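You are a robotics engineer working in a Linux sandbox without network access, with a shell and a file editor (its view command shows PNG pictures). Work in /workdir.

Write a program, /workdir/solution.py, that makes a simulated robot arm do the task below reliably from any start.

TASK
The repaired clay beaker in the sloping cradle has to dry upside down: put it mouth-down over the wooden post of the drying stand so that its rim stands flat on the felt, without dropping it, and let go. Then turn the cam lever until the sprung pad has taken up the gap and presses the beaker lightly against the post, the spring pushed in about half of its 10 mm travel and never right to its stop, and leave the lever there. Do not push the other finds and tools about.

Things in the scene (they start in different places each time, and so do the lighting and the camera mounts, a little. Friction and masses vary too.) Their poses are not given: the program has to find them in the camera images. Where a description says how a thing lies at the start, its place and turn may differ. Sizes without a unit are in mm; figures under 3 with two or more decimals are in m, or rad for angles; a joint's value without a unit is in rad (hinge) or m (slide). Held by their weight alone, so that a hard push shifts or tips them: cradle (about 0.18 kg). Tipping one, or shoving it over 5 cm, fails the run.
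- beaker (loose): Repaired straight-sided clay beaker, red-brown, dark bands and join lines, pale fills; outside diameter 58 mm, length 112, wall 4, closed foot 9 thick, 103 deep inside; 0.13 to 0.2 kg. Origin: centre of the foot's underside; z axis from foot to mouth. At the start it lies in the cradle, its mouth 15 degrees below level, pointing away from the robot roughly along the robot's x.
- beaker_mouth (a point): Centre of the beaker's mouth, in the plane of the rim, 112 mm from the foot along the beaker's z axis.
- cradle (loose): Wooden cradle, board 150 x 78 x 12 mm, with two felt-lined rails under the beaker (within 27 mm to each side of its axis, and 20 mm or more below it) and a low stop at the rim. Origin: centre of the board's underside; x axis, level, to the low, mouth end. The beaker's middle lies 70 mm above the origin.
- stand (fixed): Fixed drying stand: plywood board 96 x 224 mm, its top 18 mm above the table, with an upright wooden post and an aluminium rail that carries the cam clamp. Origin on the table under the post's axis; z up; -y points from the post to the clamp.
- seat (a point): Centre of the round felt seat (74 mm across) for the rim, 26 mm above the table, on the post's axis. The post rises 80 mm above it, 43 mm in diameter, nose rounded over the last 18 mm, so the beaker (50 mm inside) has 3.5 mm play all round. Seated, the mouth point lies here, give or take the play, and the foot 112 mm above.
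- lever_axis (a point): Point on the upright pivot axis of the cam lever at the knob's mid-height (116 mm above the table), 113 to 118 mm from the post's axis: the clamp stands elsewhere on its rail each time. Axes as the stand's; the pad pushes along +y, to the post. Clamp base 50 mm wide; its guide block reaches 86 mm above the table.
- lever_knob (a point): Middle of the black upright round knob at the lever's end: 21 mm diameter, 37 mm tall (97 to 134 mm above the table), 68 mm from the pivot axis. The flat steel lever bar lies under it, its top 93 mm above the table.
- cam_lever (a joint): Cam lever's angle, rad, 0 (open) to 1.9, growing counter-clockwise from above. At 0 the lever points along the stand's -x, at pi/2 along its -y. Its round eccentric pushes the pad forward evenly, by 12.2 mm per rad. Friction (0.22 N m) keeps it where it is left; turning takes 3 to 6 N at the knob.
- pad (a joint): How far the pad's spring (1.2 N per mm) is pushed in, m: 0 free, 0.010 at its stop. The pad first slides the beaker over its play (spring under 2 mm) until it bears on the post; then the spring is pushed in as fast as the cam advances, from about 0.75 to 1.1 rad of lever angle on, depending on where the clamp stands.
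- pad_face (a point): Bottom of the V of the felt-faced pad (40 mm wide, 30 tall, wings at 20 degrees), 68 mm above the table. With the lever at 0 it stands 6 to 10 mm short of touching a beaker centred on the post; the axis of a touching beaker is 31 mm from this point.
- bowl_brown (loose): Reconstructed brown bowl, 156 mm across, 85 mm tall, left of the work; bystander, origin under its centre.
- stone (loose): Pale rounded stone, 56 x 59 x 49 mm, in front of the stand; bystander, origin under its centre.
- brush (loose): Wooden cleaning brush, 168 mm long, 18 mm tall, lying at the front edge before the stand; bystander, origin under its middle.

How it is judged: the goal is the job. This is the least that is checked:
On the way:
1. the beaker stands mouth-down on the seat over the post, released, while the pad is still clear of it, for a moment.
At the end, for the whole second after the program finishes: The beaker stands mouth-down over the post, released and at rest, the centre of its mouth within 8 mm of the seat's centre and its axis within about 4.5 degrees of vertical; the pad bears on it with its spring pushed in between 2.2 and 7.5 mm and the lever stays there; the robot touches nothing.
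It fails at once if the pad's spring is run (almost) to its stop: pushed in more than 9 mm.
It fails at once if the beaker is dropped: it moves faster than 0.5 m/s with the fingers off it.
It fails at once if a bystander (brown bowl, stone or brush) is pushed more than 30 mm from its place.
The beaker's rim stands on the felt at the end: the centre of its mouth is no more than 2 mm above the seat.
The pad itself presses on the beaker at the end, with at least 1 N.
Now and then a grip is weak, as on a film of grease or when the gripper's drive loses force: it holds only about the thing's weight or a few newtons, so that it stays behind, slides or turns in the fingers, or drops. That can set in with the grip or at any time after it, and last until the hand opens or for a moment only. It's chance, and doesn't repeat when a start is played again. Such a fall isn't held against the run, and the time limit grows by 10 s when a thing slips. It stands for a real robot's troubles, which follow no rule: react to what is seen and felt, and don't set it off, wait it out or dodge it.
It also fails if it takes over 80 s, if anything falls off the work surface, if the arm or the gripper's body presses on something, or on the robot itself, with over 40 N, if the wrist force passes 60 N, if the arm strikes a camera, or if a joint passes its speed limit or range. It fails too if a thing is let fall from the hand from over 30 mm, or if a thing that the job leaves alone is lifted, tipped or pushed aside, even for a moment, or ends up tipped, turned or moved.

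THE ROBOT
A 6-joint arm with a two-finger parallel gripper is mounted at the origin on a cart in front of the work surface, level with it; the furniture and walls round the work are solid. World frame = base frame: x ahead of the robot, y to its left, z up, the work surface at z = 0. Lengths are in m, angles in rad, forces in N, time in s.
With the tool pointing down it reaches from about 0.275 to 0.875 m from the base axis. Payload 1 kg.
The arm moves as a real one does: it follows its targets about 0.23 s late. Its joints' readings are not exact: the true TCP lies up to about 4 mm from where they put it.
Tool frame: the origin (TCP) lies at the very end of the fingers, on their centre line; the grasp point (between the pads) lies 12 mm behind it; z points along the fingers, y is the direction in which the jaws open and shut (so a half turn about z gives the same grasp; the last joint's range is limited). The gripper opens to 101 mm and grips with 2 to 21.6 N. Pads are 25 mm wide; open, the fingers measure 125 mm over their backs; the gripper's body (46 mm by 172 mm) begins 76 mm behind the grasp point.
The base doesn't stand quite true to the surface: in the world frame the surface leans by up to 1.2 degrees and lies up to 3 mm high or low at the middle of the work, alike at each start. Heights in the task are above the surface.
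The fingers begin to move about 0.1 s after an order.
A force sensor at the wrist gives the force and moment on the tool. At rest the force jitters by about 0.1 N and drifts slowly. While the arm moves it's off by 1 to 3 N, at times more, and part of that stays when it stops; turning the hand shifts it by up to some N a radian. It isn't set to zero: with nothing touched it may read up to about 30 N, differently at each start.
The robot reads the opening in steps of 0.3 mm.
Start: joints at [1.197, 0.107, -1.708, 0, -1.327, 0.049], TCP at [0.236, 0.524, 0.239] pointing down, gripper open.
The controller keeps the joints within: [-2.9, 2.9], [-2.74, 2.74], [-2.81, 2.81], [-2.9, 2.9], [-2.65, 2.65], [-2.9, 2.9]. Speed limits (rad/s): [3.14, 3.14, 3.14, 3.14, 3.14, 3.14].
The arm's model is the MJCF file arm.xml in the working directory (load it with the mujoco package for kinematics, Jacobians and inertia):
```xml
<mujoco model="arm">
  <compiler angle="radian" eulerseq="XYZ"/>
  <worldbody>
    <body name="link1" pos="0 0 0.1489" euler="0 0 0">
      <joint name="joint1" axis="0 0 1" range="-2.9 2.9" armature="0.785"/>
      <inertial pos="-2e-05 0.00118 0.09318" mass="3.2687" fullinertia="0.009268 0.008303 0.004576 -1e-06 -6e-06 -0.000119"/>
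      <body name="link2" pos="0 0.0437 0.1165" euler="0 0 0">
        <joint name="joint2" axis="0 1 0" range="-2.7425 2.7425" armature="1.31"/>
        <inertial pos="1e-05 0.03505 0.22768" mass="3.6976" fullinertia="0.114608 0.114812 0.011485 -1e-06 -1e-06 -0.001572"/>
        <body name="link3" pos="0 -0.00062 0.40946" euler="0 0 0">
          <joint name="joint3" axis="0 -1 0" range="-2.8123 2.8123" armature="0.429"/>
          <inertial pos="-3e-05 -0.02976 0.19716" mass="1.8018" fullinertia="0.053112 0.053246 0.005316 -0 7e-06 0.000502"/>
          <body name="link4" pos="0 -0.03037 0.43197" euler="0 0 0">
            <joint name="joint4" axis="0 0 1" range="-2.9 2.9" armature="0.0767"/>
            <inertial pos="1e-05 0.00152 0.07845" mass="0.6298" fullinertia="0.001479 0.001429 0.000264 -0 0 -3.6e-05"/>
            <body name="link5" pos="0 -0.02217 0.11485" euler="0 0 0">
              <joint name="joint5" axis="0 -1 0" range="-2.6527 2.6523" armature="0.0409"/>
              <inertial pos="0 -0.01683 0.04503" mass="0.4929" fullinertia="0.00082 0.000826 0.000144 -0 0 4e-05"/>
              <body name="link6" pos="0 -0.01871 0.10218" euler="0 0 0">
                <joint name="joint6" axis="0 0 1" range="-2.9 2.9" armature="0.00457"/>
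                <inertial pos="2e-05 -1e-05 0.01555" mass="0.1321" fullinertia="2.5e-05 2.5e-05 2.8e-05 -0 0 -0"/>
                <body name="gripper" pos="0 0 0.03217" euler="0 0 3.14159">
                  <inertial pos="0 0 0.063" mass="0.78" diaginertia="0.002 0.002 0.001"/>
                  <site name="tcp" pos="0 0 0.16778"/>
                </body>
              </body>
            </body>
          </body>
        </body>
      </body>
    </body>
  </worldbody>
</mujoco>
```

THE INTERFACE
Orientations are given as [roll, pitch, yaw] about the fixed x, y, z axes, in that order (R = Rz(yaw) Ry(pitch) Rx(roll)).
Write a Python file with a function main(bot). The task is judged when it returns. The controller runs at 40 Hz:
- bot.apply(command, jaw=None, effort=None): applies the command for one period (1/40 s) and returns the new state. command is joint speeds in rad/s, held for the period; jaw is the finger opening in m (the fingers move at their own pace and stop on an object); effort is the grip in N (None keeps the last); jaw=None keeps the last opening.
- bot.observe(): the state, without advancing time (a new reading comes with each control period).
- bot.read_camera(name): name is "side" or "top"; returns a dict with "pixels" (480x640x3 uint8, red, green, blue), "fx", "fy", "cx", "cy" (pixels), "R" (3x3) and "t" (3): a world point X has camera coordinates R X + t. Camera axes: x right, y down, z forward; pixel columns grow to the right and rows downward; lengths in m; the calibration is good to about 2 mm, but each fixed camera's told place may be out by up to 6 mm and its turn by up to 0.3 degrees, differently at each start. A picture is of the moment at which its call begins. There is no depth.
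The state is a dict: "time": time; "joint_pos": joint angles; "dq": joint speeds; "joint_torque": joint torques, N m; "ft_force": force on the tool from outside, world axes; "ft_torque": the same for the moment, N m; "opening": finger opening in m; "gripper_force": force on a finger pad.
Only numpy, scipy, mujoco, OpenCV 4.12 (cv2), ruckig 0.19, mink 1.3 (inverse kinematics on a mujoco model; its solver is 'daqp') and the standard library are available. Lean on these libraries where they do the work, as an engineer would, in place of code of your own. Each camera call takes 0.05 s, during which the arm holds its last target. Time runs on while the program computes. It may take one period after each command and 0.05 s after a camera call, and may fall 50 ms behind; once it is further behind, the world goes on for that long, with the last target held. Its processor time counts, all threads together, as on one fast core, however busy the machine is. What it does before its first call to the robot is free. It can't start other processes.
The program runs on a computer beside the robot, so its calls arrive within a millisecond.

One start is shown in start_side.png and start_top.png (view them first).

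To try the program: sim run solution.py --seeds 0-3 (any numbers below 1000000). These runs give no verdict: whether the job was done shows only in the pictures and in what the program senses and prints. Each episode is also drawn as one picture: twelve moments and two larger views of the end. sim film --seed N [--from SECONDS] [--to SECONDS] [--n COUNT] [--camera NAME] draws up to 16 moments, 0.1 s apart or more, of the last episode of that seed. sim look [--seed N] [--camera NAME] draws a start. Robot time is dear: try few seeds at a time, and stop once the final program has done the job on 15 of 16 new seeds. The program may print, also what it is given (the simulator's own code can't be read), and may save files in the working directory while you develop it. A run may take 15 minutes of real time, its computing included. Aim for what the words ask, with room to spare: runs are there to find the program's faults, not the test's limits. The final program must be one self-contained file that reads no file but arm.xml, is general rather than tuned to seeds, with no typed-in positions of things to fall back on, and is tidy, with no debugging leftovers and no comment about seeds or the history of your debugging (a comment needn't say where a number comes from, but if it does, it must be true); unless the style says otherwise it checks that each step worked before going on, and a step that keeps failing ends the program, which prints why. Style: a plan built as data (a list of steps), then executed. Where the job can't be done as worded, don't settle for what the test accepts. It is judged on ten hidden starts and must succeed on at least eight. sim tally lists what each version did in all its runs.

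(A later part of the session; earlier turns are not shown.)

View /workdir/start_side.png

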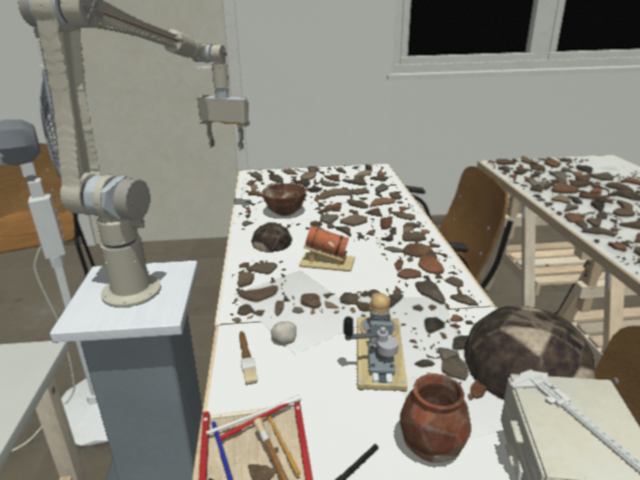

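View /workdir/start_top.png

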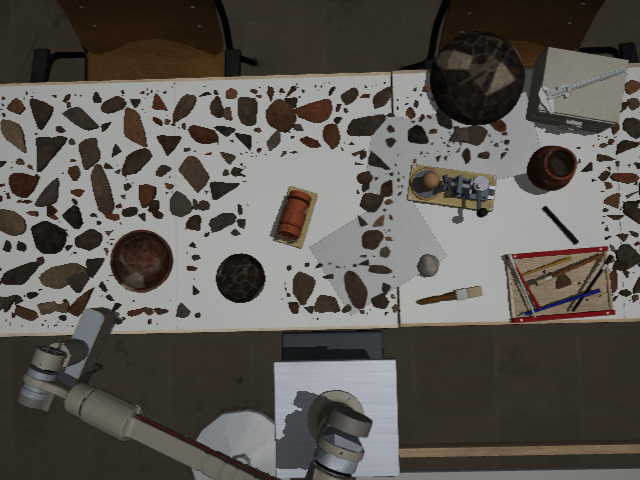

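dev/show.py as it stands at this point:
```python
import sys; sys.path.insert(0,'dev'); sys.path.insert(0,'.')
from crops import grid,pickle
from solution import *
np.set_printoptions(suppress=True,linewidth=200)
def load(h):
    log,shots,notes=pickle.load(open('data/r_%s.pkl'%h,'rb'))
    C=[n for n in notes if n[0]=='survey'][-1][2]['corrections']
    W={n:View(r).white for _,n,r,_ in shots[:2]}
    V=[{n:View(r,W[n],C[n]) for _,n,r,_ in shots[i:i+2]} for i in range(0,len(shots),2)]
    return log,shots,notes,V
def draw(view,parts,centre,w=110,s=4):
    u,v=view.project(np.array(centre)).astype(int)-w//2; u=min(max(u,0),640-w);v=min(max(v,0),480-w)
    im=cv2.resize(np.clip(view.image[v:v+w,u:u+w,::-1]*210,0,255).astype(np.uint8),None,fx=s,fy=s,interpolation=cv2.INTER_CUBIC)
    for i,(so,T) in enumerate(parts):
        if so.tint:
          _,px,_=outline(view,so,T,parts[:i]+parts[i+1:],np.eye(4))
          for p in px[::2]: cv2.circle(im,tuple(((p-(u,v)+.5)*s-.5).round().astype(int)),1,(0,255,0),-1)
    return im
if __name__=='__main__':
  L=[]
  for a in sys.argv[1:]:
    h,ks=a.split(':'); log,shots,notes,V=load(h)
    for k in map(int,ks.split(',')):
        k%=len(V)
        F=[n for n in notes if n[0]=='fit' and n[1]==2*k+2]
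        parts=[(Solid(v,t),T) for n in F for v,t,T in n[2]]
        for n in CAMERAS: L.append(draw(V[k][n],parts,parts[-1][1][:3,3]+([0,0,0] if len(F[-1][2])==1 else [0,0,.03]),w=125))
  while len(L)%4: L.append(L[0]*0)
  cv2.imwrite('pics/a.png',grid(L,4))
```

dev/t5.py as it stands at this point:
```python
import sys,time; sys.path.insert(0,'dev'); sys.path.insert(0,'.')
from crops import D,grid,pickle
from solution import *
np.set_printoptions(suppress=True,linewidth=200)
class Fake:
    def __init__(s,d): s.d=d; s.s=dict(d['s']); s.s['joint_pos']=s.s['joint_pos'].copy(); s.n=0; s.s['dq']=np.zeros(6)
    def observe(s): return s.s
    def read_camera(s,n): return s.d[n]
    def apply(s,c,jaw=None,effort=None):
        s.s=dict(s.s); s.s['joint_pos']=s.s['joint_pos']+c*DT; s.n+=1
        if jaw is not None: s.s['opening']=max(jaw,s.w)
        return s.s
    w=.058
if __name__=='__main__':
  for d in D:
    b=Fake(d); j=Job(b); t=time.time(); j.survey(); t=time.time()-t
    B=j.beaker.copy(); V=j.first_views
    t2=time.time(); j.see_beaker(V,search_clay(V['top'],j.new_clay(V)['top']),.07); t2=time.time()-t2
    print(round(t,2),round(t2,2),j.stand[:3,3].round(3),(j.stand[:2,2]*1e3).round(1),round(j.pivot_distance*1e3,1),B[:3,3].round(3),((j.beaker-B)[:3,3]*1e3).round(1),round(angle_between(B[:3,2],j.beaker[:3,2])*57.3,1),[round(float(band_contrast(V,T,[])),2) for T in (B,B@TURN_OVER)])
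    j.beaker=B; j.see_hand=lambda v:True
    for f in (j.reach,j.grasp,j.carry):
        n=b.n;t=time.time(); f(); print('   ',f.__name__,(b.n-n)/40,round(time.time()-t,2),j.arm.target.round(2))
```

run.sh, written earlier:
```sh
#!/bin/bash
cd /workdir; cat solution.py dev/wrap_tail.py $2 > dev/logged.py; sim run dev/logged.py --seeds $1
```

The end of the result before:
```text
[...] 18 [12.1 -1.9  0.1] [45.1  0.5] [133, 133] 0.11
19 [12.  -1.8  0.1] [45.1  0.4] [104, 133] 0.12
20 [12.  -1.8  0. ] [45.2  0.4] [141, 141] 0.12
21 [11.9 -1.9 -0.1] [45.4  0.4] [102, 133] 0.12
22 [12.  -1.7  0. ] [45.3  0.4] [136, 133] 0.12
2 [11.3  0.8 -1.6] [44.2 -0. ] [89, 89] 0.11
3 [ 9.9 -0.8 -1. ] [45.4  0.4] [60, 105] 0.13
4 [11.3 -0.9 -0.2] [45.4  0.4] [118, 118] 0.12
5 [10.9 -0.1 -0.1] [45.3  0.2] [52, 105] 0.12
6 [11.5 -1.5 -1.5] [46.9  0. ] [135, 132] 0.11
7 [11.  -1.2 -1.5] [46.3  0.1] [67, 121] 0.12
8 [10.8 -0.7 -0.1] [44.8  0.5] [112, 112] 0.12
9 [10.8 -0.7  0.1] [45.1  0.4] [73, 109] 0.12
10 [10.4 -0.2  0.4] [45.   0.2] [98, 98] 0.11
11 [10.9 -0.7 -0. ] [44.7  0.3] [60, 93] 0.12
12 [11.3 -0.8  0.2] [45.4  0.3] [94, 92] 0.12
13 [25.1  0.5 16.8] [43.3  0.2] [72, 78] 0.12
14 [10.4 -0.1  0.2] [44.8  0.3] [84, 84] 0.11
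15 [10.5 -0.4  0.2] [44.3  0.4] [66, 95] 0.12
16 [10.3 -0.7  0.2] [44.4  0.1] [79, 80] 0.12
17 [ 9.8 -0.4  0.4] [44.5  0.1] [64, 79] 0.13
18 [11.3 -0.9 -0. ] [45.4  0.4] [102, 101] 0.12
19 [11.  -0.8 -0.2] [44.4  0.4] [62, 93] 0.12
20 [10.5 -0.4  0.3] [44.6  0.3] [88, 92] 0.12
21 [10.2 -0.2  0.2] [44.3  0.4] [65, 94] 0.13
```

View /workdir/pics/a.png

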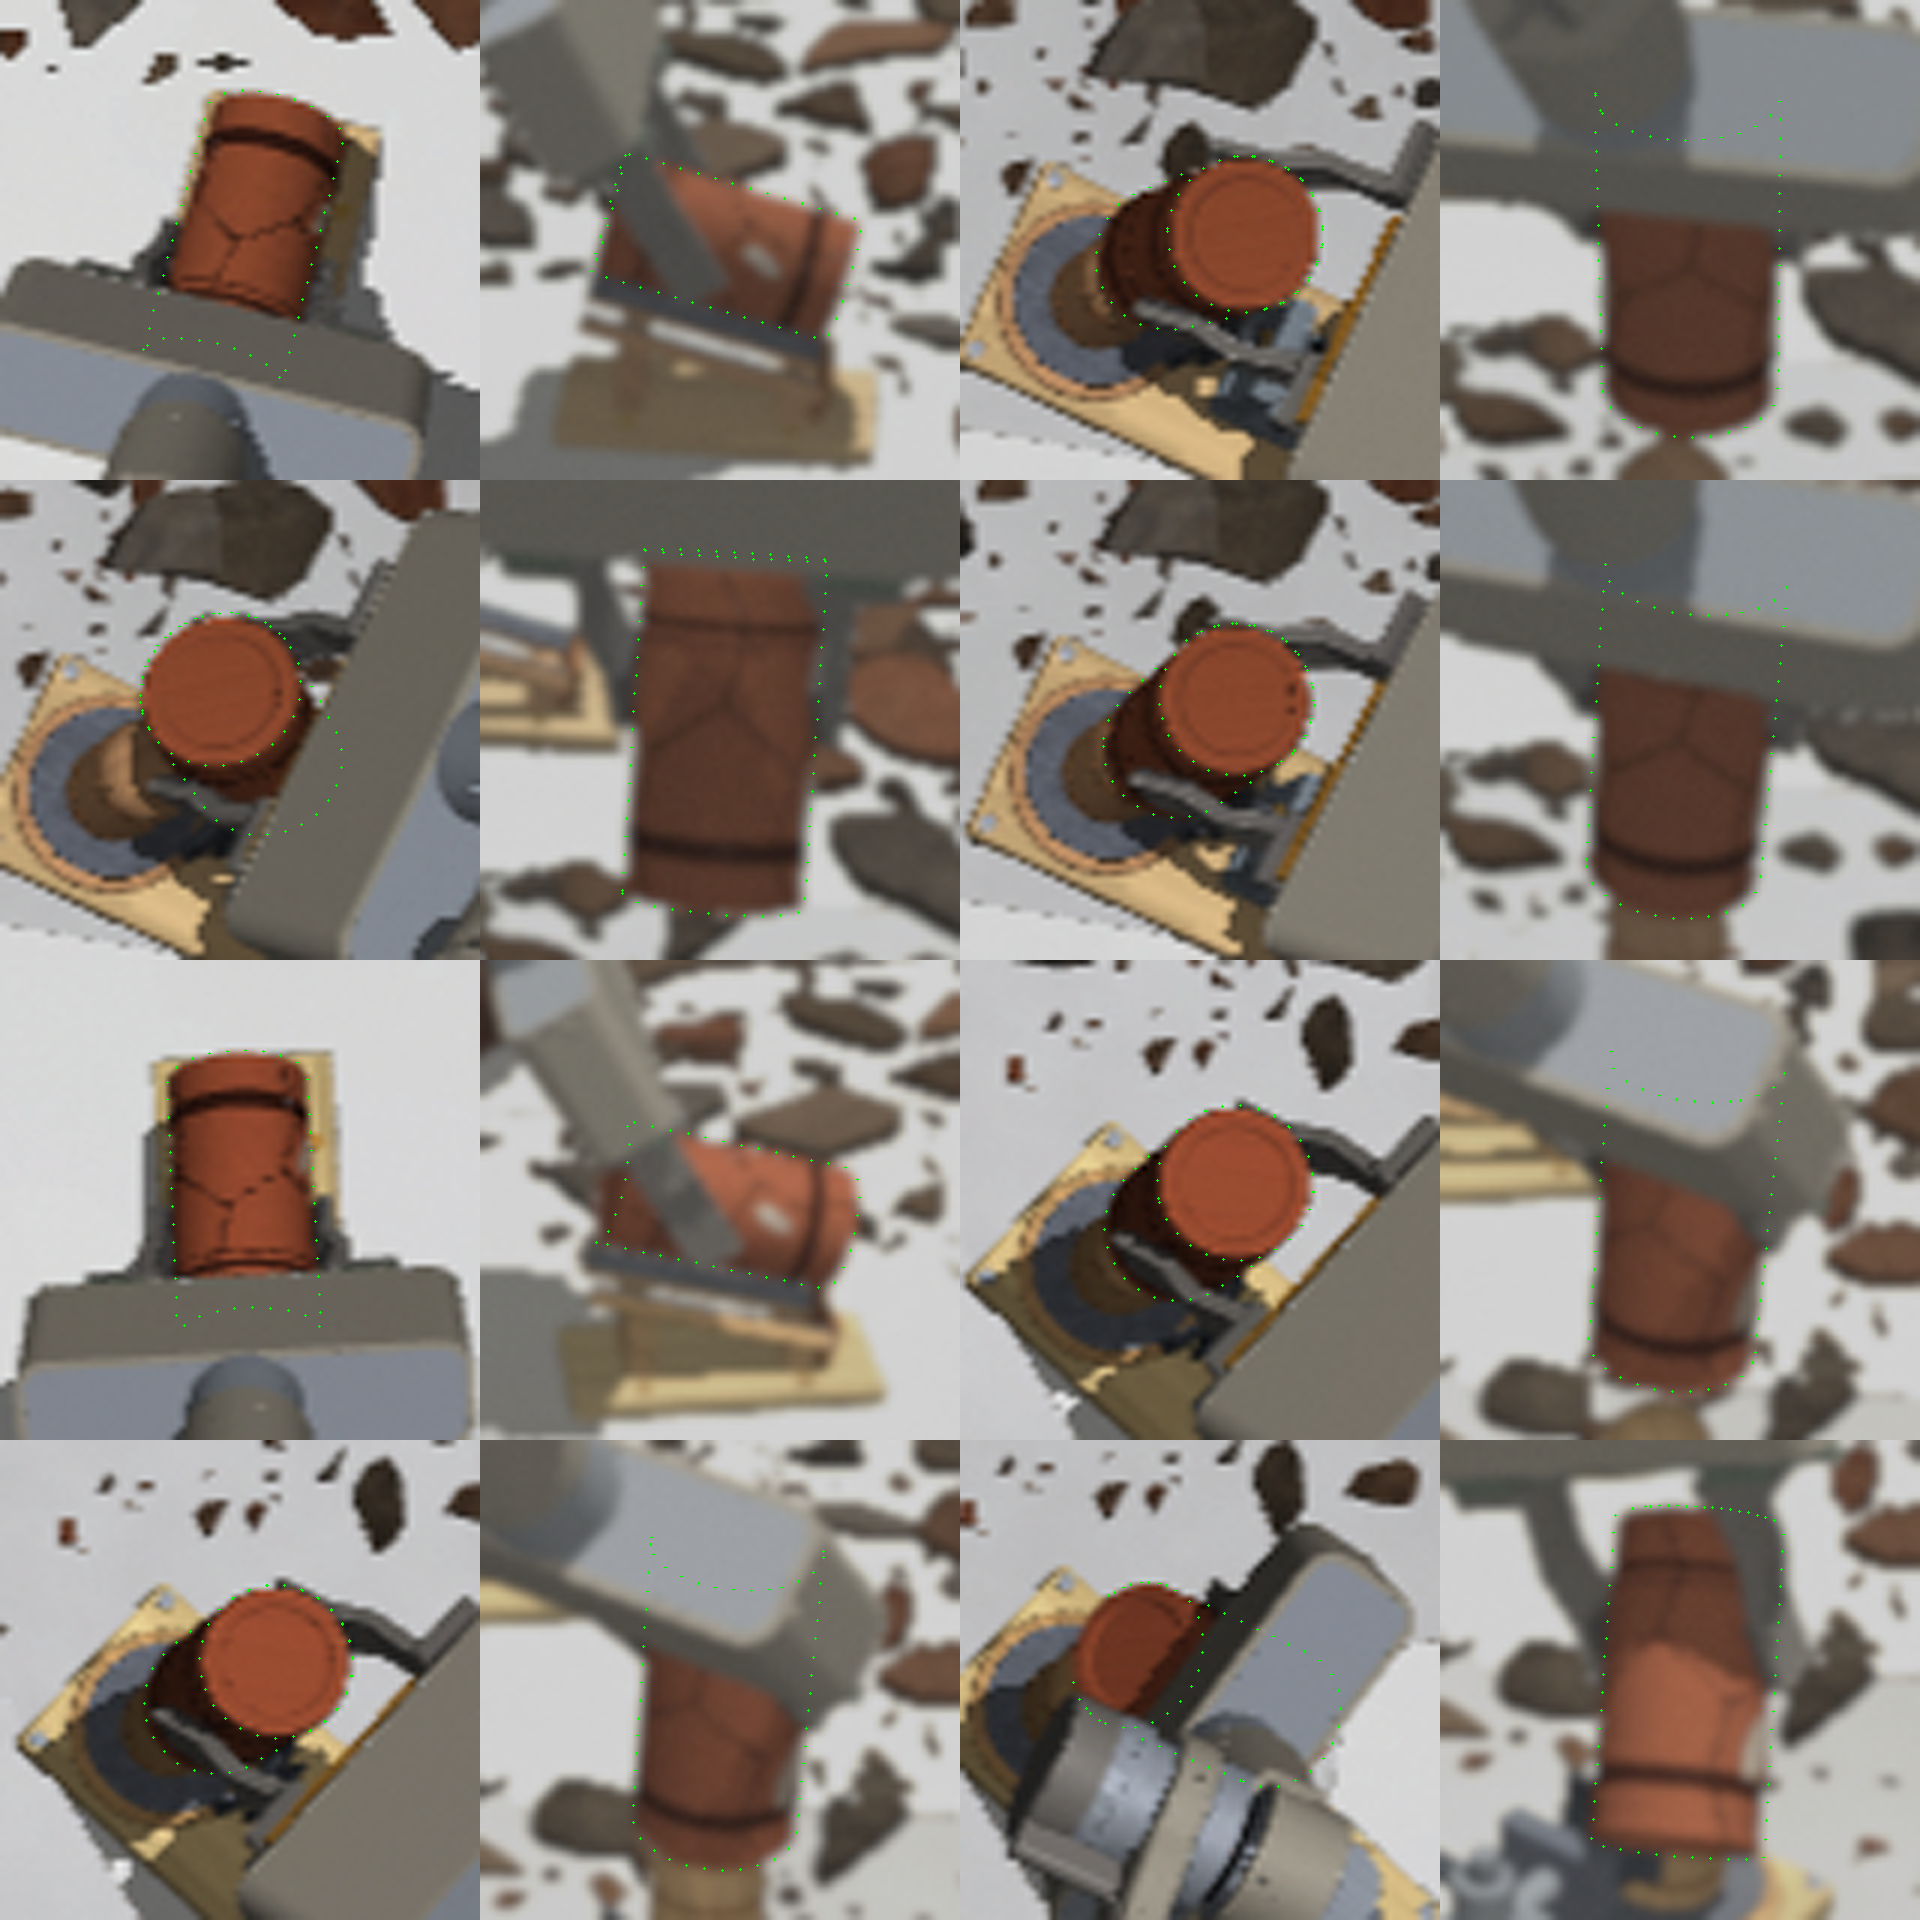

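```bash
cd /workdir; dev/run.sh 0-2
```

```text
seed 0: ran (44.83 s, 1.27 s of it while the program computed)
  peaks (forces smoothed over 0.04 s; joint_speed as a share of its limit): {'wrist_N': 7.02, 'joint_speed': 0.45}
  printed:
      0.0 survey         off [0. 0. 0.] seat [389.   29.5  75. ] d 113.93 lev 0.143 spr -8.19 [ 3. 10.]
            hand True [-0.4  2.5  2. ] [100, 86, 54]
      0.7 reach for the  off [-0.4  2.5  2. ] seat [389.   29.5  75. ] d 113.93 lev 0.143 spr -8.19 
      6.6   held: slid 0.7 turned 0.5 H [10.5  0.1 -0.1] [45.4  0.1] seat [388.5  50.8  75.4] {'sup': [84, 0], 'score': np.float64(0.5)}
            hand True [ 0.7 -0.7  0.3] [94, 95, 21]
     12.7   held: slid 1.2 turned 0.4 H [9.4 0.5 0.3] [45.3  0.5] seat [  2.4 109.7   0.4] {'sup': [90, 40], 'score': np.float64(0.45)}
     13.9   held: slid 0.6 turned 0.2 H [9.9 0.6 0.7] [45.1  0.4] seat [ 0.4 88.2  0.2] {'sup': [92, 44], 'score': np.float64(0.44)}
     13.9 lower it       off [ 0.7 -0.7  0.3] seat [0.8 0.9 0.4] d 113.93 lev 0.143 spr -8.19 
     20.4 check the seat off [ 0.7 -0.7  0.3] seat [ 0.4 -1.1  0.6] d 113.93 lev 0.143 spr -8.19 
     22.7 turn the lever off [ 0.7 -0.7  0.3] seat [ 0.4 -1.1  0.6] d 113.93 lev 1.226 spr 5.03 
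     32.6 check the clam off [ 0.7 -0.7  0.3] seat [ 0.4 -1.1  0.6] d 113.87 lev 1.092 spr 3.46 
     34.5 turn the lever off [ 0.7 -0.7  0.3] seat [ 0.4 -1.1  0.6] d 113.87 lev 1.299 spr 5.98 
    Done: lever at 1.16 rad, spring pushed in about 4.3 mm.
     41.4 check the clam off [ 0.7 -0.7  0.3] seat [ 3.8 -0.9  0.7] d 113.85 lev 1.161 spr 4.31 
    log 762ab1
seed 1: ran (44.3 s, 1.32 s of it while the program computed)
  peaks (forces smoothed over 0.04 s; joint_speed as a share of its limit): {'wrist_N': 7.38, 'joint_speed': 0.45}
  printed:
      0.0 survey         off [0. 0. 0.] seat [370.7  29.5  75. ] d 115.69 lev 0.063 spr -10.93 [ 4. 11.]
            hand True [-2.2 -0.6  3.2] [69, 89, 53]
      0.7 reach for the  off [-2.2 -0.6  3.2] seat [370.7  29.5  75. ] d 115.69 lev 0.063 spr -10.93 
      6.7   held: slid 0.4 turned 0.4 H [10.8  0.6 -0.2] [44.6 -0. ] seat [369.7  50.2  74.6] {'sup': [90, 1], 'score': np.float64(0.57)}
            hand True [-2.4 -1.8  2.3] [109, 99, 22]
     12.6   held: slid 0.9 turned 1.5 H [10.2 -0.  -0.5] [46.   0.5] seat [  2.5 111.    1.5] {'sup': [80, 43], 'score': np.float64(0.41)}
     13.9   held: slid 1.0 turned 0.2 H [10.7  0.4  0.3] [45.8  0.5] seat [ 0.5 87.8  0.2] {'sup': [83, 36], 'score': np.float64(0.4)}
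     13.9 lower it       off [-2.4 -1.8  2.3] seat [1.2 1.9 0.4] d 115.69 lev 0.063 spr -10.93 
     20.1 check the seat off [-2.4 -1.8  2.3] seat [ 1.4 -0.4  0.3] d 115.69 lev 0.063 spr -10.93 
     22.3 turn the lever off [-2.4 -1.8  2.3] seat [ 1.4 -0.4  0.3] d 115.69 lev 1.379 spr 5.13 
     32.6 check the clam off [-2.4 -1.8  2.3] seat [ 1.4 -0.4  0.3] d 115.80 lev 1.254 spr 3.49 
     34.3 turn the lever off [-2.4 -1.8  2.3] seat [ 1.4 -0.4  0.3] d 115.80 lev 1.456 spr 5.96 
    Done: lever at 1.33 rad, spring pushed in about 4.5 mm.
     41.1 check the clam off [-2.4 -1.8  2.3] seat [ 4.8 -0.5  0.6] d 115.69 lev 1.331 spr 4.55 
    log ce4346
seed 2: ran (43.13 s, 1.23 s of it while the program computed)
  peaks (forces smoothed over 0.04 s; joint_speed as a share of its limit): {'wrist_N': 6.83, 'joint_speed': 0.44}
  printed:
      0.0 survey         off [0. 0. 0.] seat [342.1  29.5  75. ] d 115.73 lev 0.089 spr -10.64 [ 0. 10.]
            hand True [1.7 4.3 4.7] [99, 87, 52]
      0.7 reach for the  off [1.7 4.3 4.7] seat [342.1  29.5  75. ] d 115.73 lev 0.089 spr -10.64 
      6.7   held: slid 0.6 turned 0.0 H [11.2 -0.  -0.7] [45.  0.] seat [341.9  51.2  75. ] {'sup': [97, 2], 'score': np.float64(0.55)}
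            hand True [4.  1.9 2.6] [119, 84, 23]
     11.5   held: slid 0.5 turned 0.7 H [11.4  0.2 -0.4] [45.7  0.2] seat [  3.8 108.5   0.7] {'sup': [72, 31], 'score': np.float64(0.48)}
     12.7   held: slid 0.5 turned 0.4 H [11.5 -0.2 -0.1] [45.5  0.6] seat [ 0.5 88.6  0.3] {'sup': [75, 37], 'score': np.float64(0.46)}
     12.7 lower it       off [4.  1.9 2.6] seat [1.1 1.2 0.4] d 115.73 lev 0.089 spr -10.64 
     19.2 check the seat off [4.  1.9 2.6] seat [ 0.2 -1.4  1.2] d 115.73 lev 0.089 spr -10.64 
     21.4 turn the lever off [4.  1.9 2.6] seat [ 0.2 -1.4  1.2] d 115.73 lev 1.376 spr 5.07 
     31.0 check the clam off [4.  1.9 2.6] seat [ 0.2 -1.4  1.2] d 115.53 lev 1.247 spr 3.68 
     32.9 turn the lever off [4.  1.9 2.6] seat [ 0.2 -1.4  1.2] d 115.53 lev 1.421 spr 5.81 
    Done: lever at 1.31 rad, spring pushed in about 4.5 mm.
     39.7 check the clam off [4.  1.9 2.6] seat [ 4.4 -1.6  0.5] d 115.52 lev 1.314 spr 4.51 
    log 22cb52
seed 0 drawn, picture: /workdir/pics/film_15_0.png
seed 1 drawn, picture: /workdir/pics/film_15_1.png
seed 2 drawn, picture: /workdir/pics/film_15_2.png
3 run
```

```bash
cd /workdir; cat > dev/t7.py <<'E'
from show import *
from t5 import Fake
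h=sys.argv[1]; log,shots,notes,V=load(h)
arm=Arm(Fake({'s':shots[0][3]})); n=[n for n in notes if n[0]!='fit'][-1]; arm.offset=n[3]; S=n[2]['stand']; d=n[2]['pivot_distance']
rows=[s for k,s in log if k in sys.argv[2].split(',')]
f0=np.mean([s['ft_force'] for s in rows[:4]],0)
for s in rows[::int(sys.argv[3])]:
    T=np.linalg.inv(S)@arm.forward(s['joint_pos']); x,y,z=T[:3,3]; a=np.arctan2(-y-d,-x); f=S[:3,:3].T@(s['ft_force']-f0)
    print('%.2f a %.3f r %.1f z %.1f op %.1f gf %.1f ft %.2f fr %.2f fz %.2f'%(s['time'],a,np.hypot(x,y+d)*1e3,z*1e3,s['opening']*1e3,s['gripper_force'],f@[np.sin(a),-np.cos(a),0],f@[-np.cos(a),-np.sin(a),0],f[2]))
E
python dev/t7.py ce4346 "turn the lever" 5; python dev/t7.py ce4346 "lower it" 5
```

View /workdir/pics/film_15_1.png

```text
22.29 a -0.187 r 312.1 z 208.6 op 84.9 gf 0.0 ft -0.01 fr -0.04 fz 0.02
22.42 a -0.188 r 312.1 z 208.6 op 81.9 gf 0.0 ft 0.05 fr 0.12 fz -0.01
22.54 a -0.188 r 312.1 z 208.5 op 66.1 gf 0.0 ft -0.07 fr 0.18 fz 0.15
22.67 a -0.188 r 311.9 z 208.1 op 49.0 gf 0.0 ft 0.10 fr -0.05 fz 0.27
22.79 a -0.189 r 309.2 z 207.6 op 45.4 gf 0.0 ft 0.12 fr 0.53 fz -0.14
22.92 a -0.194 r 301.6 z 208.5 op 45.1 gf 0.0 ft -0.52 fr 0.23 fz 0.06
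23.04 a -0.202 r 289.1 z 208.7 op 45.1 gf 0.0 ft 0.11 fr 0.35 fz -0.66
23.17 a -0.211 r 272.0 z 208.4 op 45.1 gf 0.0 ft -0.33 fr -0.73 fz -0.42
23.29 a -0.220 r 252.4 z 207.1 op 45.1 gf 0.0 ft 0.26 fr 0.17 fz 1.08
23.42 a -0.227 r 231.4 z 204.6 op 45.1 gf 0.0 ft 0.12 fr 1.02 fz 0.11
23.54 a -0.232 r 209.7 z 201.1 op 45.1 gf 0.0 ft 0.10 fr 0.56 fz -0.56
23.67 a -0.232 r 187.4 z 196.4 op 45.1 gf 0.0 ft 1.68 fr 0.42 fz 0.89
23.79 a -0.225 r 164.8 z 190.5 op 45.1 gf 0.0 ft 0.74 fr -1.16 fz 0.69
23.92 a -0.208 r 141.9 z 183.4 op 45.1 gf 0.0 ft 1.46 fr -0.63 fz 0.19
24.04 a -0.175 r 119.3 z 175.3 op 45.1 gf 0.0 ft -0.62 fr 0.27 fz -0.18
24.17 a -0.120 r 99.4 z 166.8 op 45.1 gf 0.0 ft 0.67 fr 0.14 fz 0.67
24.29 a -0.052 r 84.5 z 159.6 op 45.1 gf 0.0 ft -0.13 fr -1.27 fz 0.42
24.42 a 0.009 r 75.4 z 154.8 op 45.1 gf 0.0 ft 0.87 fr -0.59 fz -0.37
24.54 a 0.042 r 71.3 z 152.6 op 45.1 gf 0.0 ft 0.54 fr -0.76 fz -0.77
24.67 a 0.053 r 69.3 z 153.9 op 45.1 gf 0.0 ft 0.28 fr 0.19 fz -0.15
24.79 a 0.057 r 68.5 z 154.8 op 45.1 gf 0.0 ft 0.45 fr 0.08 fz -0.16
24.92 a 0.059 r 68.2 z 155.6 op 45.1 gf 0.0 ft 0.49 fr 0.07 fz -0.12
25.04 a 0.060 r 67.9 z 156.1 op 45.1 gf 0.0 ft 0.52 fr -0.13 fz 0.00
25.17 a 0.061 r 67.8 z 156.2 op 45.1 gf 0.0 ft 0.44 fr -0.15 fz 0.03
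25.29 a 0.060 r 67.0 z 156.1 op 45.1 gf 0.0 ft 0.27 fr -0.00 fz 0.39
25.42 a 0.059 r 66.2 z 152.4 op 45.1 gf 0.0 ft 0.66 fr 0.22 fz 0.87
25.54 a 0.061 r 67.5 z 143.6 op 45.1 gf 0.0 ft 0.90 fr -0.30 fz -1.08
25.67 a 0.062 r 67.6 z 135.1 op 45.1 gf 0.0 ft 0.38 fr -0.56 fz -0.15
25.79 a 0.062 r 67.7 z 126.3 op 45.1 gf 0.0 ft 0.86 fr 0.21 fz -0.67
25.92 a 0.062 r 67.8 z 117.8 op 45.1 gf 0.0 ft 0.31 fr -0.32 fz 0.01
26.04 a 0.063 r 68.1 z 111.0 op 45.1 gf 0.0 ft 0.62 fr -0.52 fz -0.08
26.17 a 0.063 r 67.9 z 108.0 op 45.1 gf 0.0 ft 0.68 fr 0.23 fz -0.33
26.29 a 0.062 r 67.6 z 107.2 op 45.1 gf 0.0 ft 0.52 fr -0.10 fz -0.21
26.42 a 0.062 r 67.6 z 106.8 op 45.1 gf 0.0 ft 0.76 fr -0.02 fz -0.23
26.54 a 0.062 r 67.7 z 106.6 op 32.9 gf 0.0 ft 0.64 fr -0.08 fz -0.32
26.67 a 0.099 r 67.8 z 106.5 op 20.7 gf 8.0 ft 3.11 fr 0.21 fz 1.19
26.79 a 0.095 r 67.8 z 106.5 op 20.7 gf 20.0 ft 3.65 fr 0.06 fz 0.63
26.92 a 0.086 r 67.8 z 106.5 op 22.0 gf 1.3 ft 3.13 fr 0.06 fz 1.06
27.04 a 0.083 r 67.8 z 106.5 op 22.4 gf 1.2 ft 2.96 fr 0.03 fz 0.63
27.17 a 0.083 r 67.8 z 106.5 op 22.4 gf 1.2 ft 3.03 fr -0.09 fz 0.65
27.29 a 0.083 r 67.8 z 106.5 op 22.4 gf 1.2 ft 3.00 fr 0.01 fz 0.61
27.42 a 0.083 r 68.0 z 106.5 op 22.4 gf 0.9 ft 2.29 fr 0.49 fz 1.40
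27.54 a 0.086 r 67.7 z 105.6 op 22.4 gf 0.0 ft 0.03 fr -0.83 fz 0.06
27.67 a 0.105 r 67.8 z 105.4 op 22.4 gf 1.2 ft -1.71 fr -0.60 fz 0.37
27.79 a 0.136 r 67.7 z 105.3 op 22.7 gf 1.8 ft -2.52 fr 0.25 fz 0.63
27.92 a 0.188 r 67.8 z 105.3 op 22.7 gf 1.8 ft -2.76 fr 0.36 fz 0.49
28.04 a 0.243 r 68.0 z 105.3 op 22.7 gf 1.8 ft -3.36 fr -0.11 fz 1.14
28.17 a 0.296 r 68.2 z 105.3 op 22.7 gf 1.9 ft -3.57 fr 0.76 fz 1.45
28.29 a 0.350 r 68.4 z 105.3 op 22.7 gf 1.9 ft -2.82 fr 0.31 fz 2.10
28.42 a 0.405 r 68.6 z 105.2 op 22.7 gf 1.9 ft -2.67 fr 1.09 fz 2.50
28.54 a 0.459 r 68.8 z 105.2 op 22.7 gf 2.0 ft -2.48 fr 0.78 fz 3.22
28.67 a 0.513 r 69.0 z 105.2 op 22.7 gf 2.0 ft -2.96 fr 1.72 fz 3.13
28.79 a 0.567 r 69.2 z 105.2 op 22.7 gf 2.1 ft -3.60 fr 1.70 fz 4.28
28.92 a 0.621 r 69.3 z 105.2 op 22.7 gf 2.1 ft -3.15 fr 2.72 fz 4.04
29.04 a 0.675 r 69.5 z 105.2 op 22.7 gf 2.2 ft -3.71 fr 2.19 fz 4.04
29.17 a 0.729 r 69.3 z 104.7 op 22.7 gf 2.1 ft -3.75 fr 2.49 fz 3.71
29.29 a 0.781 r 69.4 z 104.6 op 22.7 gf 2.2 ft -3.06 fr 3.20 fz 3.77
29.42 a 0.835 r 69.6 z 104.6 op 22.7 gf 2.2 ft -3.93 fr 2.52 fz 4.09
29.54 a 0.891 r 69.7 z 104.6 op 22.7 gf 2.3 ft -3.62 fr 2.90 fz 3.99
29.67 a 0.944 r 69.4 z 104.0 op 22.7 gf 2.2 ft -3.49 fr 1.64 fz 3.62
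29.79 a 0.999 r 69.5 z 104.0 op 22.7 gf 2.2 ft -3.80 fr 3.47 fz 3.65
29.92 a 1.054 r 69.7 z 104.0 op 22.7 gf 2.3 ft -2.83 fr 3.74 fz 4.21
30.04 a 1.108 r 69.8 z 104.0 op 22.7 gf 2.3 ft -3.69 fr 3.17 fz 4.59
30.17 a 1.163 r 69.8 z 104.0 op 22.7 gf 2.4 ft -4.15 fr 3.82 fz 4.14
30.29 a 1.217 r 69.7 z 103.8 op 22.7 gf 2.4 ft -3.84 fr 3.56 fz 4.71
30.42 a 1.255 r 69.6 z 103.6 op 22.7 gf 2.4 ft -3.78 fr 2.64 fz 3.62
30.54 a 1.274 r 69.6 z 103.6 op 22.7 gf 2.4 ft -3.82 fr 3.23 fz 3.79
30.67 a 1.281 r 69.6 z 103.6 op 22.7 gf 2.4 ft -4.09 fr 3.22 fz 3.82
30.79 a 1.283 r 69.6 z 103.6 op 22.7 gf 2.4 ft -3.94 fr 3.38 fz 3.98
30.92 a 1.290 r 69.5 z 103.5 op 23.7 gf 1.7 ft -2.51 fr 2.93 fz 2.50
31.04 a 1.360 r 66.5 z 103.7 op 38.2 gf 0.0 ft 0.62 fr 0.18 fz -0.36
31.17 a 1.386 r 67.1 z 105.1 op 44.4 gf 0.0 ft 1.00 fr 0.50 fz -0.00
31.29 a 1.379 r 67.4 z 105.1 op 45.1 gf 0.0 ft 0.98 fr 0.50 fz 0.05
31.42 a 1.379 r 67.4 z 105.7 op 45.1 gf 0.0 ft 0.97 fr 0.32 fz 0.17
31.54 a 1.379 r 67.7 z 105.9 op 45.1 gf 0.0 ft 0.94 fr 0.47 fz -0.17
31.67 a 1.376 r 67.9 z 106.5 op 45.1 gf 0.0 ft 0.83 fr 0.61 fz -0.55
31.79 a 1.373 r 68.1 z 109.6 op 45.1 gf 0.0 ft 0.78 fr 0.73 fz -0.15
31.92 a 1.378 r 68.1 z 117.4 op 45.1 gf 0.0 ft 0.89 fr 0.02 fz -0.73
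32.04 a 1.387 r 68.1 z 128.8 op 45.1 gf 0.0 ft 0.99 fr 0.44 fz -0.29
32.17 a 1.394 r 68.0 z 140.5 op 45.1 gf 0.0 ft 0.95 fr 0.64 fz 0.16
32.29 a 1.396 r 68.0 z 149.1 op 45.1 gf 0.0 ft 0.89 fr 0.45 fz 0.37
32.42 a 1.391 r 68.0 z 153.1 op 45.1 gf 0.0 ft 0.18 fr 0.29 fz 0.03
32.54 a 1.384 r 68.1 z 154.2 op 45.1 gf 0.0 ft 0.44 fr 0.44 fz 0.12
34.44 a -0.188 r 311.7 z 208.9 op 45.1 gf 0.0 ft 0.58 fr -0.83 fz 0.31
34.57 a -0.188 r 311.9 z 208.7 op 45.1 gf 0.0 ft 0.65 fr -0.77 fz 0.42
34.69 a -0.188 r 311.8 z 208.4 op 45.1 gf 0.0 ft 0.66 fr -0.57 fz 0.47
34.82 a -0.189 r 306.1 z 208.4 op 45.1 gf 0.0 ft 0.74 fr 0.02 fz -0.36
34.94 a -0.198 r 285.8 z 211.3 op 45.1 gf 0.0 ft 0.79 fr -0.26 fz 0.60
35.07 a -0.205 r 247.9 z 212.9 op 45.1 gf 0.0 ft 0.17 fr -0.36 fz -0.20
35.19 a -0.192 r 192.1 z 209.7 op 45.1 gf 0.0 ft 0.53 fr -1.25 fz -0.77
35.32 a -0.094 r 129.9 z 197.8 op 45.1 gf 0.0 ft -0.97 fr -3.44 fz -0.67
35.44 a 0.219 r 81.7 z 180.1 op 45.1 gf 0.0 ft -0.96 fr -1.00 fz 0.95
35.57 a 0.740 r 64.0 z 163.8 op 45.1 gf 0.0 ft 2.46 fr 0.11 fz -0.29
35.69 a 1.071 r 65.4 z 154.5 op 45.1 gf 0.0 ft 2.00 fr -0.03 fz 0.66
35.82 a 1.186 r 67.1 z 153.7 op 45.1 gf 0.0 ft 1.07 fr 0.20 fz -0.10
35.94 a 1.235 r 67.1 z 156.0 op 45.1 gf 0.0 ft 0.79 fr 0.46 fz 0.78
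36.07 a 1.244 r 67.4 z 156.2 op 45.1 gf 0.0 ft 0.54 fr 0.43 fz 0.11
36.19 a 1.251 r 67.6 z 156.4 op 45.1 gf 0.0 ft 0.54 fr 0.68 fz 0.24
36.32 a 1.255 r 67.7 z 156.5 op 45.1 gf 0.0 ft 0.60 fr 0.59 fz -0.03
36.44 a 1.271 r 67.5 z 155.7 op 45.1 gf 0.0 ft 0.78 fr 0.97 fz 0.36
36.57 a 1.274 r 67.5 z 150.6 op 45.1 gf 0.0 ft 0.58 fr 0.24 fz 0.11
36.69 a 1.260 r 67.9 z 141.7 op 45.1 gf 0.0 ft 1.47 fr 0.80 fz 0.94
36.82 a 1.259 r 68.0 z 133.2 op 45.1 gf 0.0 ft 0.66 fr 1.00 fz -0.68
36.94 a 1.258 r 68.0 z 124.6 op 45.1 gf 0.0 ft 0.22 fr 0.43 fz 0.18
37.07 a 1.255 r 68.0 z 116.2 op 45.1 gf 0.0 ft 0.69 fr 0.65 fz -0.06
37.19 a 1.252 r 68.2 z 110.1 op 45.1 gf 0.0 ft 0.60 fr 0.32 fz -0.30
37.32 a 1.256 r 68.0 z 107.7 op 45.1 gf 0.0 ft 0.53 fr 0.23 fz 0.01
37.44 a 1.260 r 67.9 z 107.1 op 45.1 gf 0.0 ft 0.68 fr 0.20 fz 0.03
37.57 a 1.260 r 67.9 z 106.8 op 44.1 gf 0.0 ft 0.73 fr 0.18 fz -0.02
37.69 a 1.259 r 68.0 z 106.6 op 29.6 gf 0.0 ft 0.87 fr 0.19 fz -0.04
37.82 a 1.275 r 68.0 z 106.5 op 20.7 gf 8.0 ft 1.95 fr 0.37 fz -0.18
37.94 a 1.275 r 68.0 z 106.5 op 20.7 gf 20.0 ft 2.28 fr 0.39 fz -0.77
38.07 a 1.266 r 68.0 z 106.6 op 22.4 gf 0.7 ft 1.94 fr 0.24 fz -0.67
38.19 a 1.265 r 68.0 z 106.5 op 22.4 gf 0.6 ft 2.05 fr -0.05 fz -0.44
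38.32 a 1.265 r 68.0 z 106.5 op 22.4 gf 0.7 ft 2.18 fr -0.04 fz -0.14
38.44 a 1.264 r 68.1 z 106.5 op 22.4 gf 0.7 ft 2.01 fr -0.33 fz -0.10
38.57 a 1.264 r 68.3 z 106.4 op 22.4 gf 0.3 ft 1.47 fr -0.38 fz 0.75
38.69 a 1.271 r 69.0 z 104.3 op 22.4 gf 0.0 ft 0.44 fr 0.13 fz -0.11
38.82 a 1.279 r 68.7 z 104.0 op 22.4 gf 1.4 ft -1.46 fr -0.17 fz 1.86
38.94 a 1.294 r 68.6 z 103.9 op 22.7 gf 2.2 ft -4.29 fr 0.60 fz 1.72
39.07 a 1.330 r 68.9 z 104.0 op 22.7 gf 2.1 ft -3.76 fr 0.85 fz 0.74
39.19 a 1.347 r 69.0 z 104.1 op 22.7 gf 2.2 ft -3.85 fr 0.78 fz 0.08
39.32 a 1.357 r 69.1 z 104.2 op 22.7 gf 2.2 ft -3.98 fr 1.37 fz -1.19
39.44 a 1.423 r 68.5 z 105.4 op 31.3 gf 0.3 ft -0.69 fr 1.07 fz -1.62
39.57 a 1.487 r 67.3 z 110.8 op 43.4 gf 0.0 ft 0.99 fr 0.34 fz 0.81
39.69 a 1.450 r 67.5 z 109.0 op 44.7 gf 0.0 ft 0.51 fr 0.41 fz -0.36
39.82 a 1.456 r 67.7 z 109.9 op 45.1 gf 0.0 ft 0.55 fr 0.63 fz 0.35
39.94 a 1.413 r 68.1 z 107.5 op 45.1 gf 0.0 ft 0.98 fr 0.70 fz -0.04
40.07 a 1.407 r 68.0 z 107.4 op 45.1 gf 0.0 ft 1.03 fr 0.47 fz 0.13
40.19 a 1.390 r 68.3 z 108.0 op 45.1 gf 0.0 ft 0.58 fr 0.34 fz -0.11
40.32 a 1.380 r 68.5 z 112.6 op 45.1 gf 0.0 ft 0.60 fr 0.28 fz -0.37
40.44 a 1.407 r 68.1 z 123.6 op 45.1 gf 0.0 ft 0.89 fr 0.40 fz -0.28
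40.57 a 1.434 r 67.8 z 136.6 op 45.1 gf 0.0 ft 0.80 fr 0.86 fz -0.70
40.69 a 1.453 r 67.7 z 148.1 op 45.1 gf 0.0 ft 0.59 fr 1.06 fz -0.40
40.82 a 1.462 r 67.6 z 155.3 op 45.1 gf 0.0 ft 0.79 fr 0.22 fz 0.47
40.94 a 1.460 r 67.7 z 158.2 op 45.1 gf 0.0 ft 0.82 fr 0.45 fz 0.55
41.07 a 1.457 r 67.7 z 158.9 op 45.1 gf 0.0 ft 0.81 fr 0.12 fz 0.14
13.90 a -1.572 r 123.2 z 177.5 op 58.6 gf 20.0 ft 0.04 fr 0.04 fz 0.02
14.03 a -1.572 r 123.2 z 177.4 op 58.6 gf 20.0 ft -0.19 fr -0.06 fz -0.10
14.15 a -1.572 r 123.2 z 177.3 op 58.6 gf 20.0 ft -0.14 fr 0.08 fz 0.16
14.28 a -1.573 r 123.2 z 175.9 op 58.6 gf 20.0 ft 0.07 fr -0.24 fz 0.52
14.40 a -1.571 r 123.1 z 172.9 op 58.6 gf 20.0 ft 0.21 fr -0.41 fz 0.32
14.53 a -1.571 r 123.1 z 170.0 op 58.6 gf 20.0 ft 0.47 fr -0.32 fz -0.03
14.65 a -1.572 r 123.1 z 167.0 op 58.6 gf 20.0 ft -0.15 fr -0.31 fz 0.27
14.78 a -1.572 r 123.1 z 163.9 op 58.6 gf 20.0 ft -0.31 fr -0.07 fz -0.13
14.90 a -1.572 r 123.1 z 160.8 op 58.6 gf 20.0 ft -0.01 fr -0.29 fz 0.11
15.03 a -1.572 r 123.1 z 157.7 op 58.6 gf 20.0 ft -0.65 fr -0.76 fz 0.12
15.15 a -1.572 r 123.1 z 154.6 op 58.6 gf 20.0 ft -0.34 fr -0.91 fz 0.14
15.28 a -1.572 r 123.1 z 151.5 op 58.6 gf 20.0 ft 0.45 fr -0.16 fz -0.31
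15.40 a -1.574 r 123.2 z 147.7 op 58.6 gf 20.0 ft -0.38 fr -0.06 fz 0.48
15.53 a -1.573 r 123.1 z 142.1 op 58.6 gf 20.0 ft 0.43 fr -0.30 fz 0.21
15.65 a -1.572 r 123.1 z 135.9 op 58.6 gf 20.0 ft 0.24 fr -0.57 fz -0.23
15.78 a -1.572 r 123.1 z 129.9 op 58.6 gf 20.0 ft 0.09 fr -0.09 fz -0.88
15.90 a -1.572 r 123.1 z 123.7 op 58.6 gf 20.0 ft 0.03 fr -0.40 fz -0.69
16.02 a -1.572 r 123.1 z 118.0 op 58.6 gf 20.0 ft 0.26 fr -0.65 fz 0.32
16.15 a -1.572 r 123.1 z 113.3 op 58.6 gf 20.0 ft -0.12 fr -0.45 fz -0.01
16.27 a -1.573 r 123.1 z 109.4 op 58.6 gf 20.0 ft 0.30 fr 0.15 fz 0.01
16.40 a -1.573 r 123.1 z 106.1 op 58.6 gf 20.0 ft -0.09 fr -0.42 fz 0.11
16.52 a -1.573 r 123.1 z 103.4 op 58.6 gf 20.0 ft 0.12 fr -0.46 fz -0.27
16.65 a -1.572 r 123.1 z 101.3 op 58.6 gf 20.0 ft 0.12 fr -0.31 fz 0.29
16.77 a -1.572 r 123.1 z 99.4 op 58.6 gf 20.0 ft -0.18 fr -0.40 fz 0.09
16.90 a -1.572 r 123.1 z 98.0 op 58.6 gf 20.0 ft -0.21 fr -0.25 fz 0.04
17.02 a -1.572 r 123.1 z 96.8 op 58.6 gf 20.0 ft 0.03 fr -0.55 fz 0.25
17.15 a -1.572 r 123.1 z 95.8 op 58.6 gf 20.0 ft 0.09 fr -0.02 fz 0.15
17.27 a -1.572 r 123.1 z 94.9 op 58.6 gf 20.0 ft 0.16 fr -0.44 fz 0.35
17.40 a -1.572 r 123.1 z 94.0 op 58.6 gf 20.0 ft -0.19 fr -0.39 fz -0.03
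17.52 a -1.572 r 123.1 z 93.1 op 58.6 gf 20.0 ft -0.24 fr -0.19 fz 0.20
17.65 a -1.572 r 123.1 z 92.2 op 58.6 gf 20.0 ft 0.01 fr -0.48 fz 0.02
17.77 a -1.573 r 123.3 z 91.9 op 58.6 gf 20.0 ft 0.46 fr -0.38 fz 1.03
17.90 a -1.573 r 123.5 z 91.9 op 58.6 gf 20.0 ft 1.10 fr -0.47 fz 2.69
18.02 a -1.575 r 123.7 z 91.9 op 58.6 gf 20.0 ft 1.57 fr -0.84 fz 4.36
18.15 a -1.575 r 123.7 z 91.9 op 58.6 gf 20.0 ft 1.56 fr -0.96 fz 4.36
```

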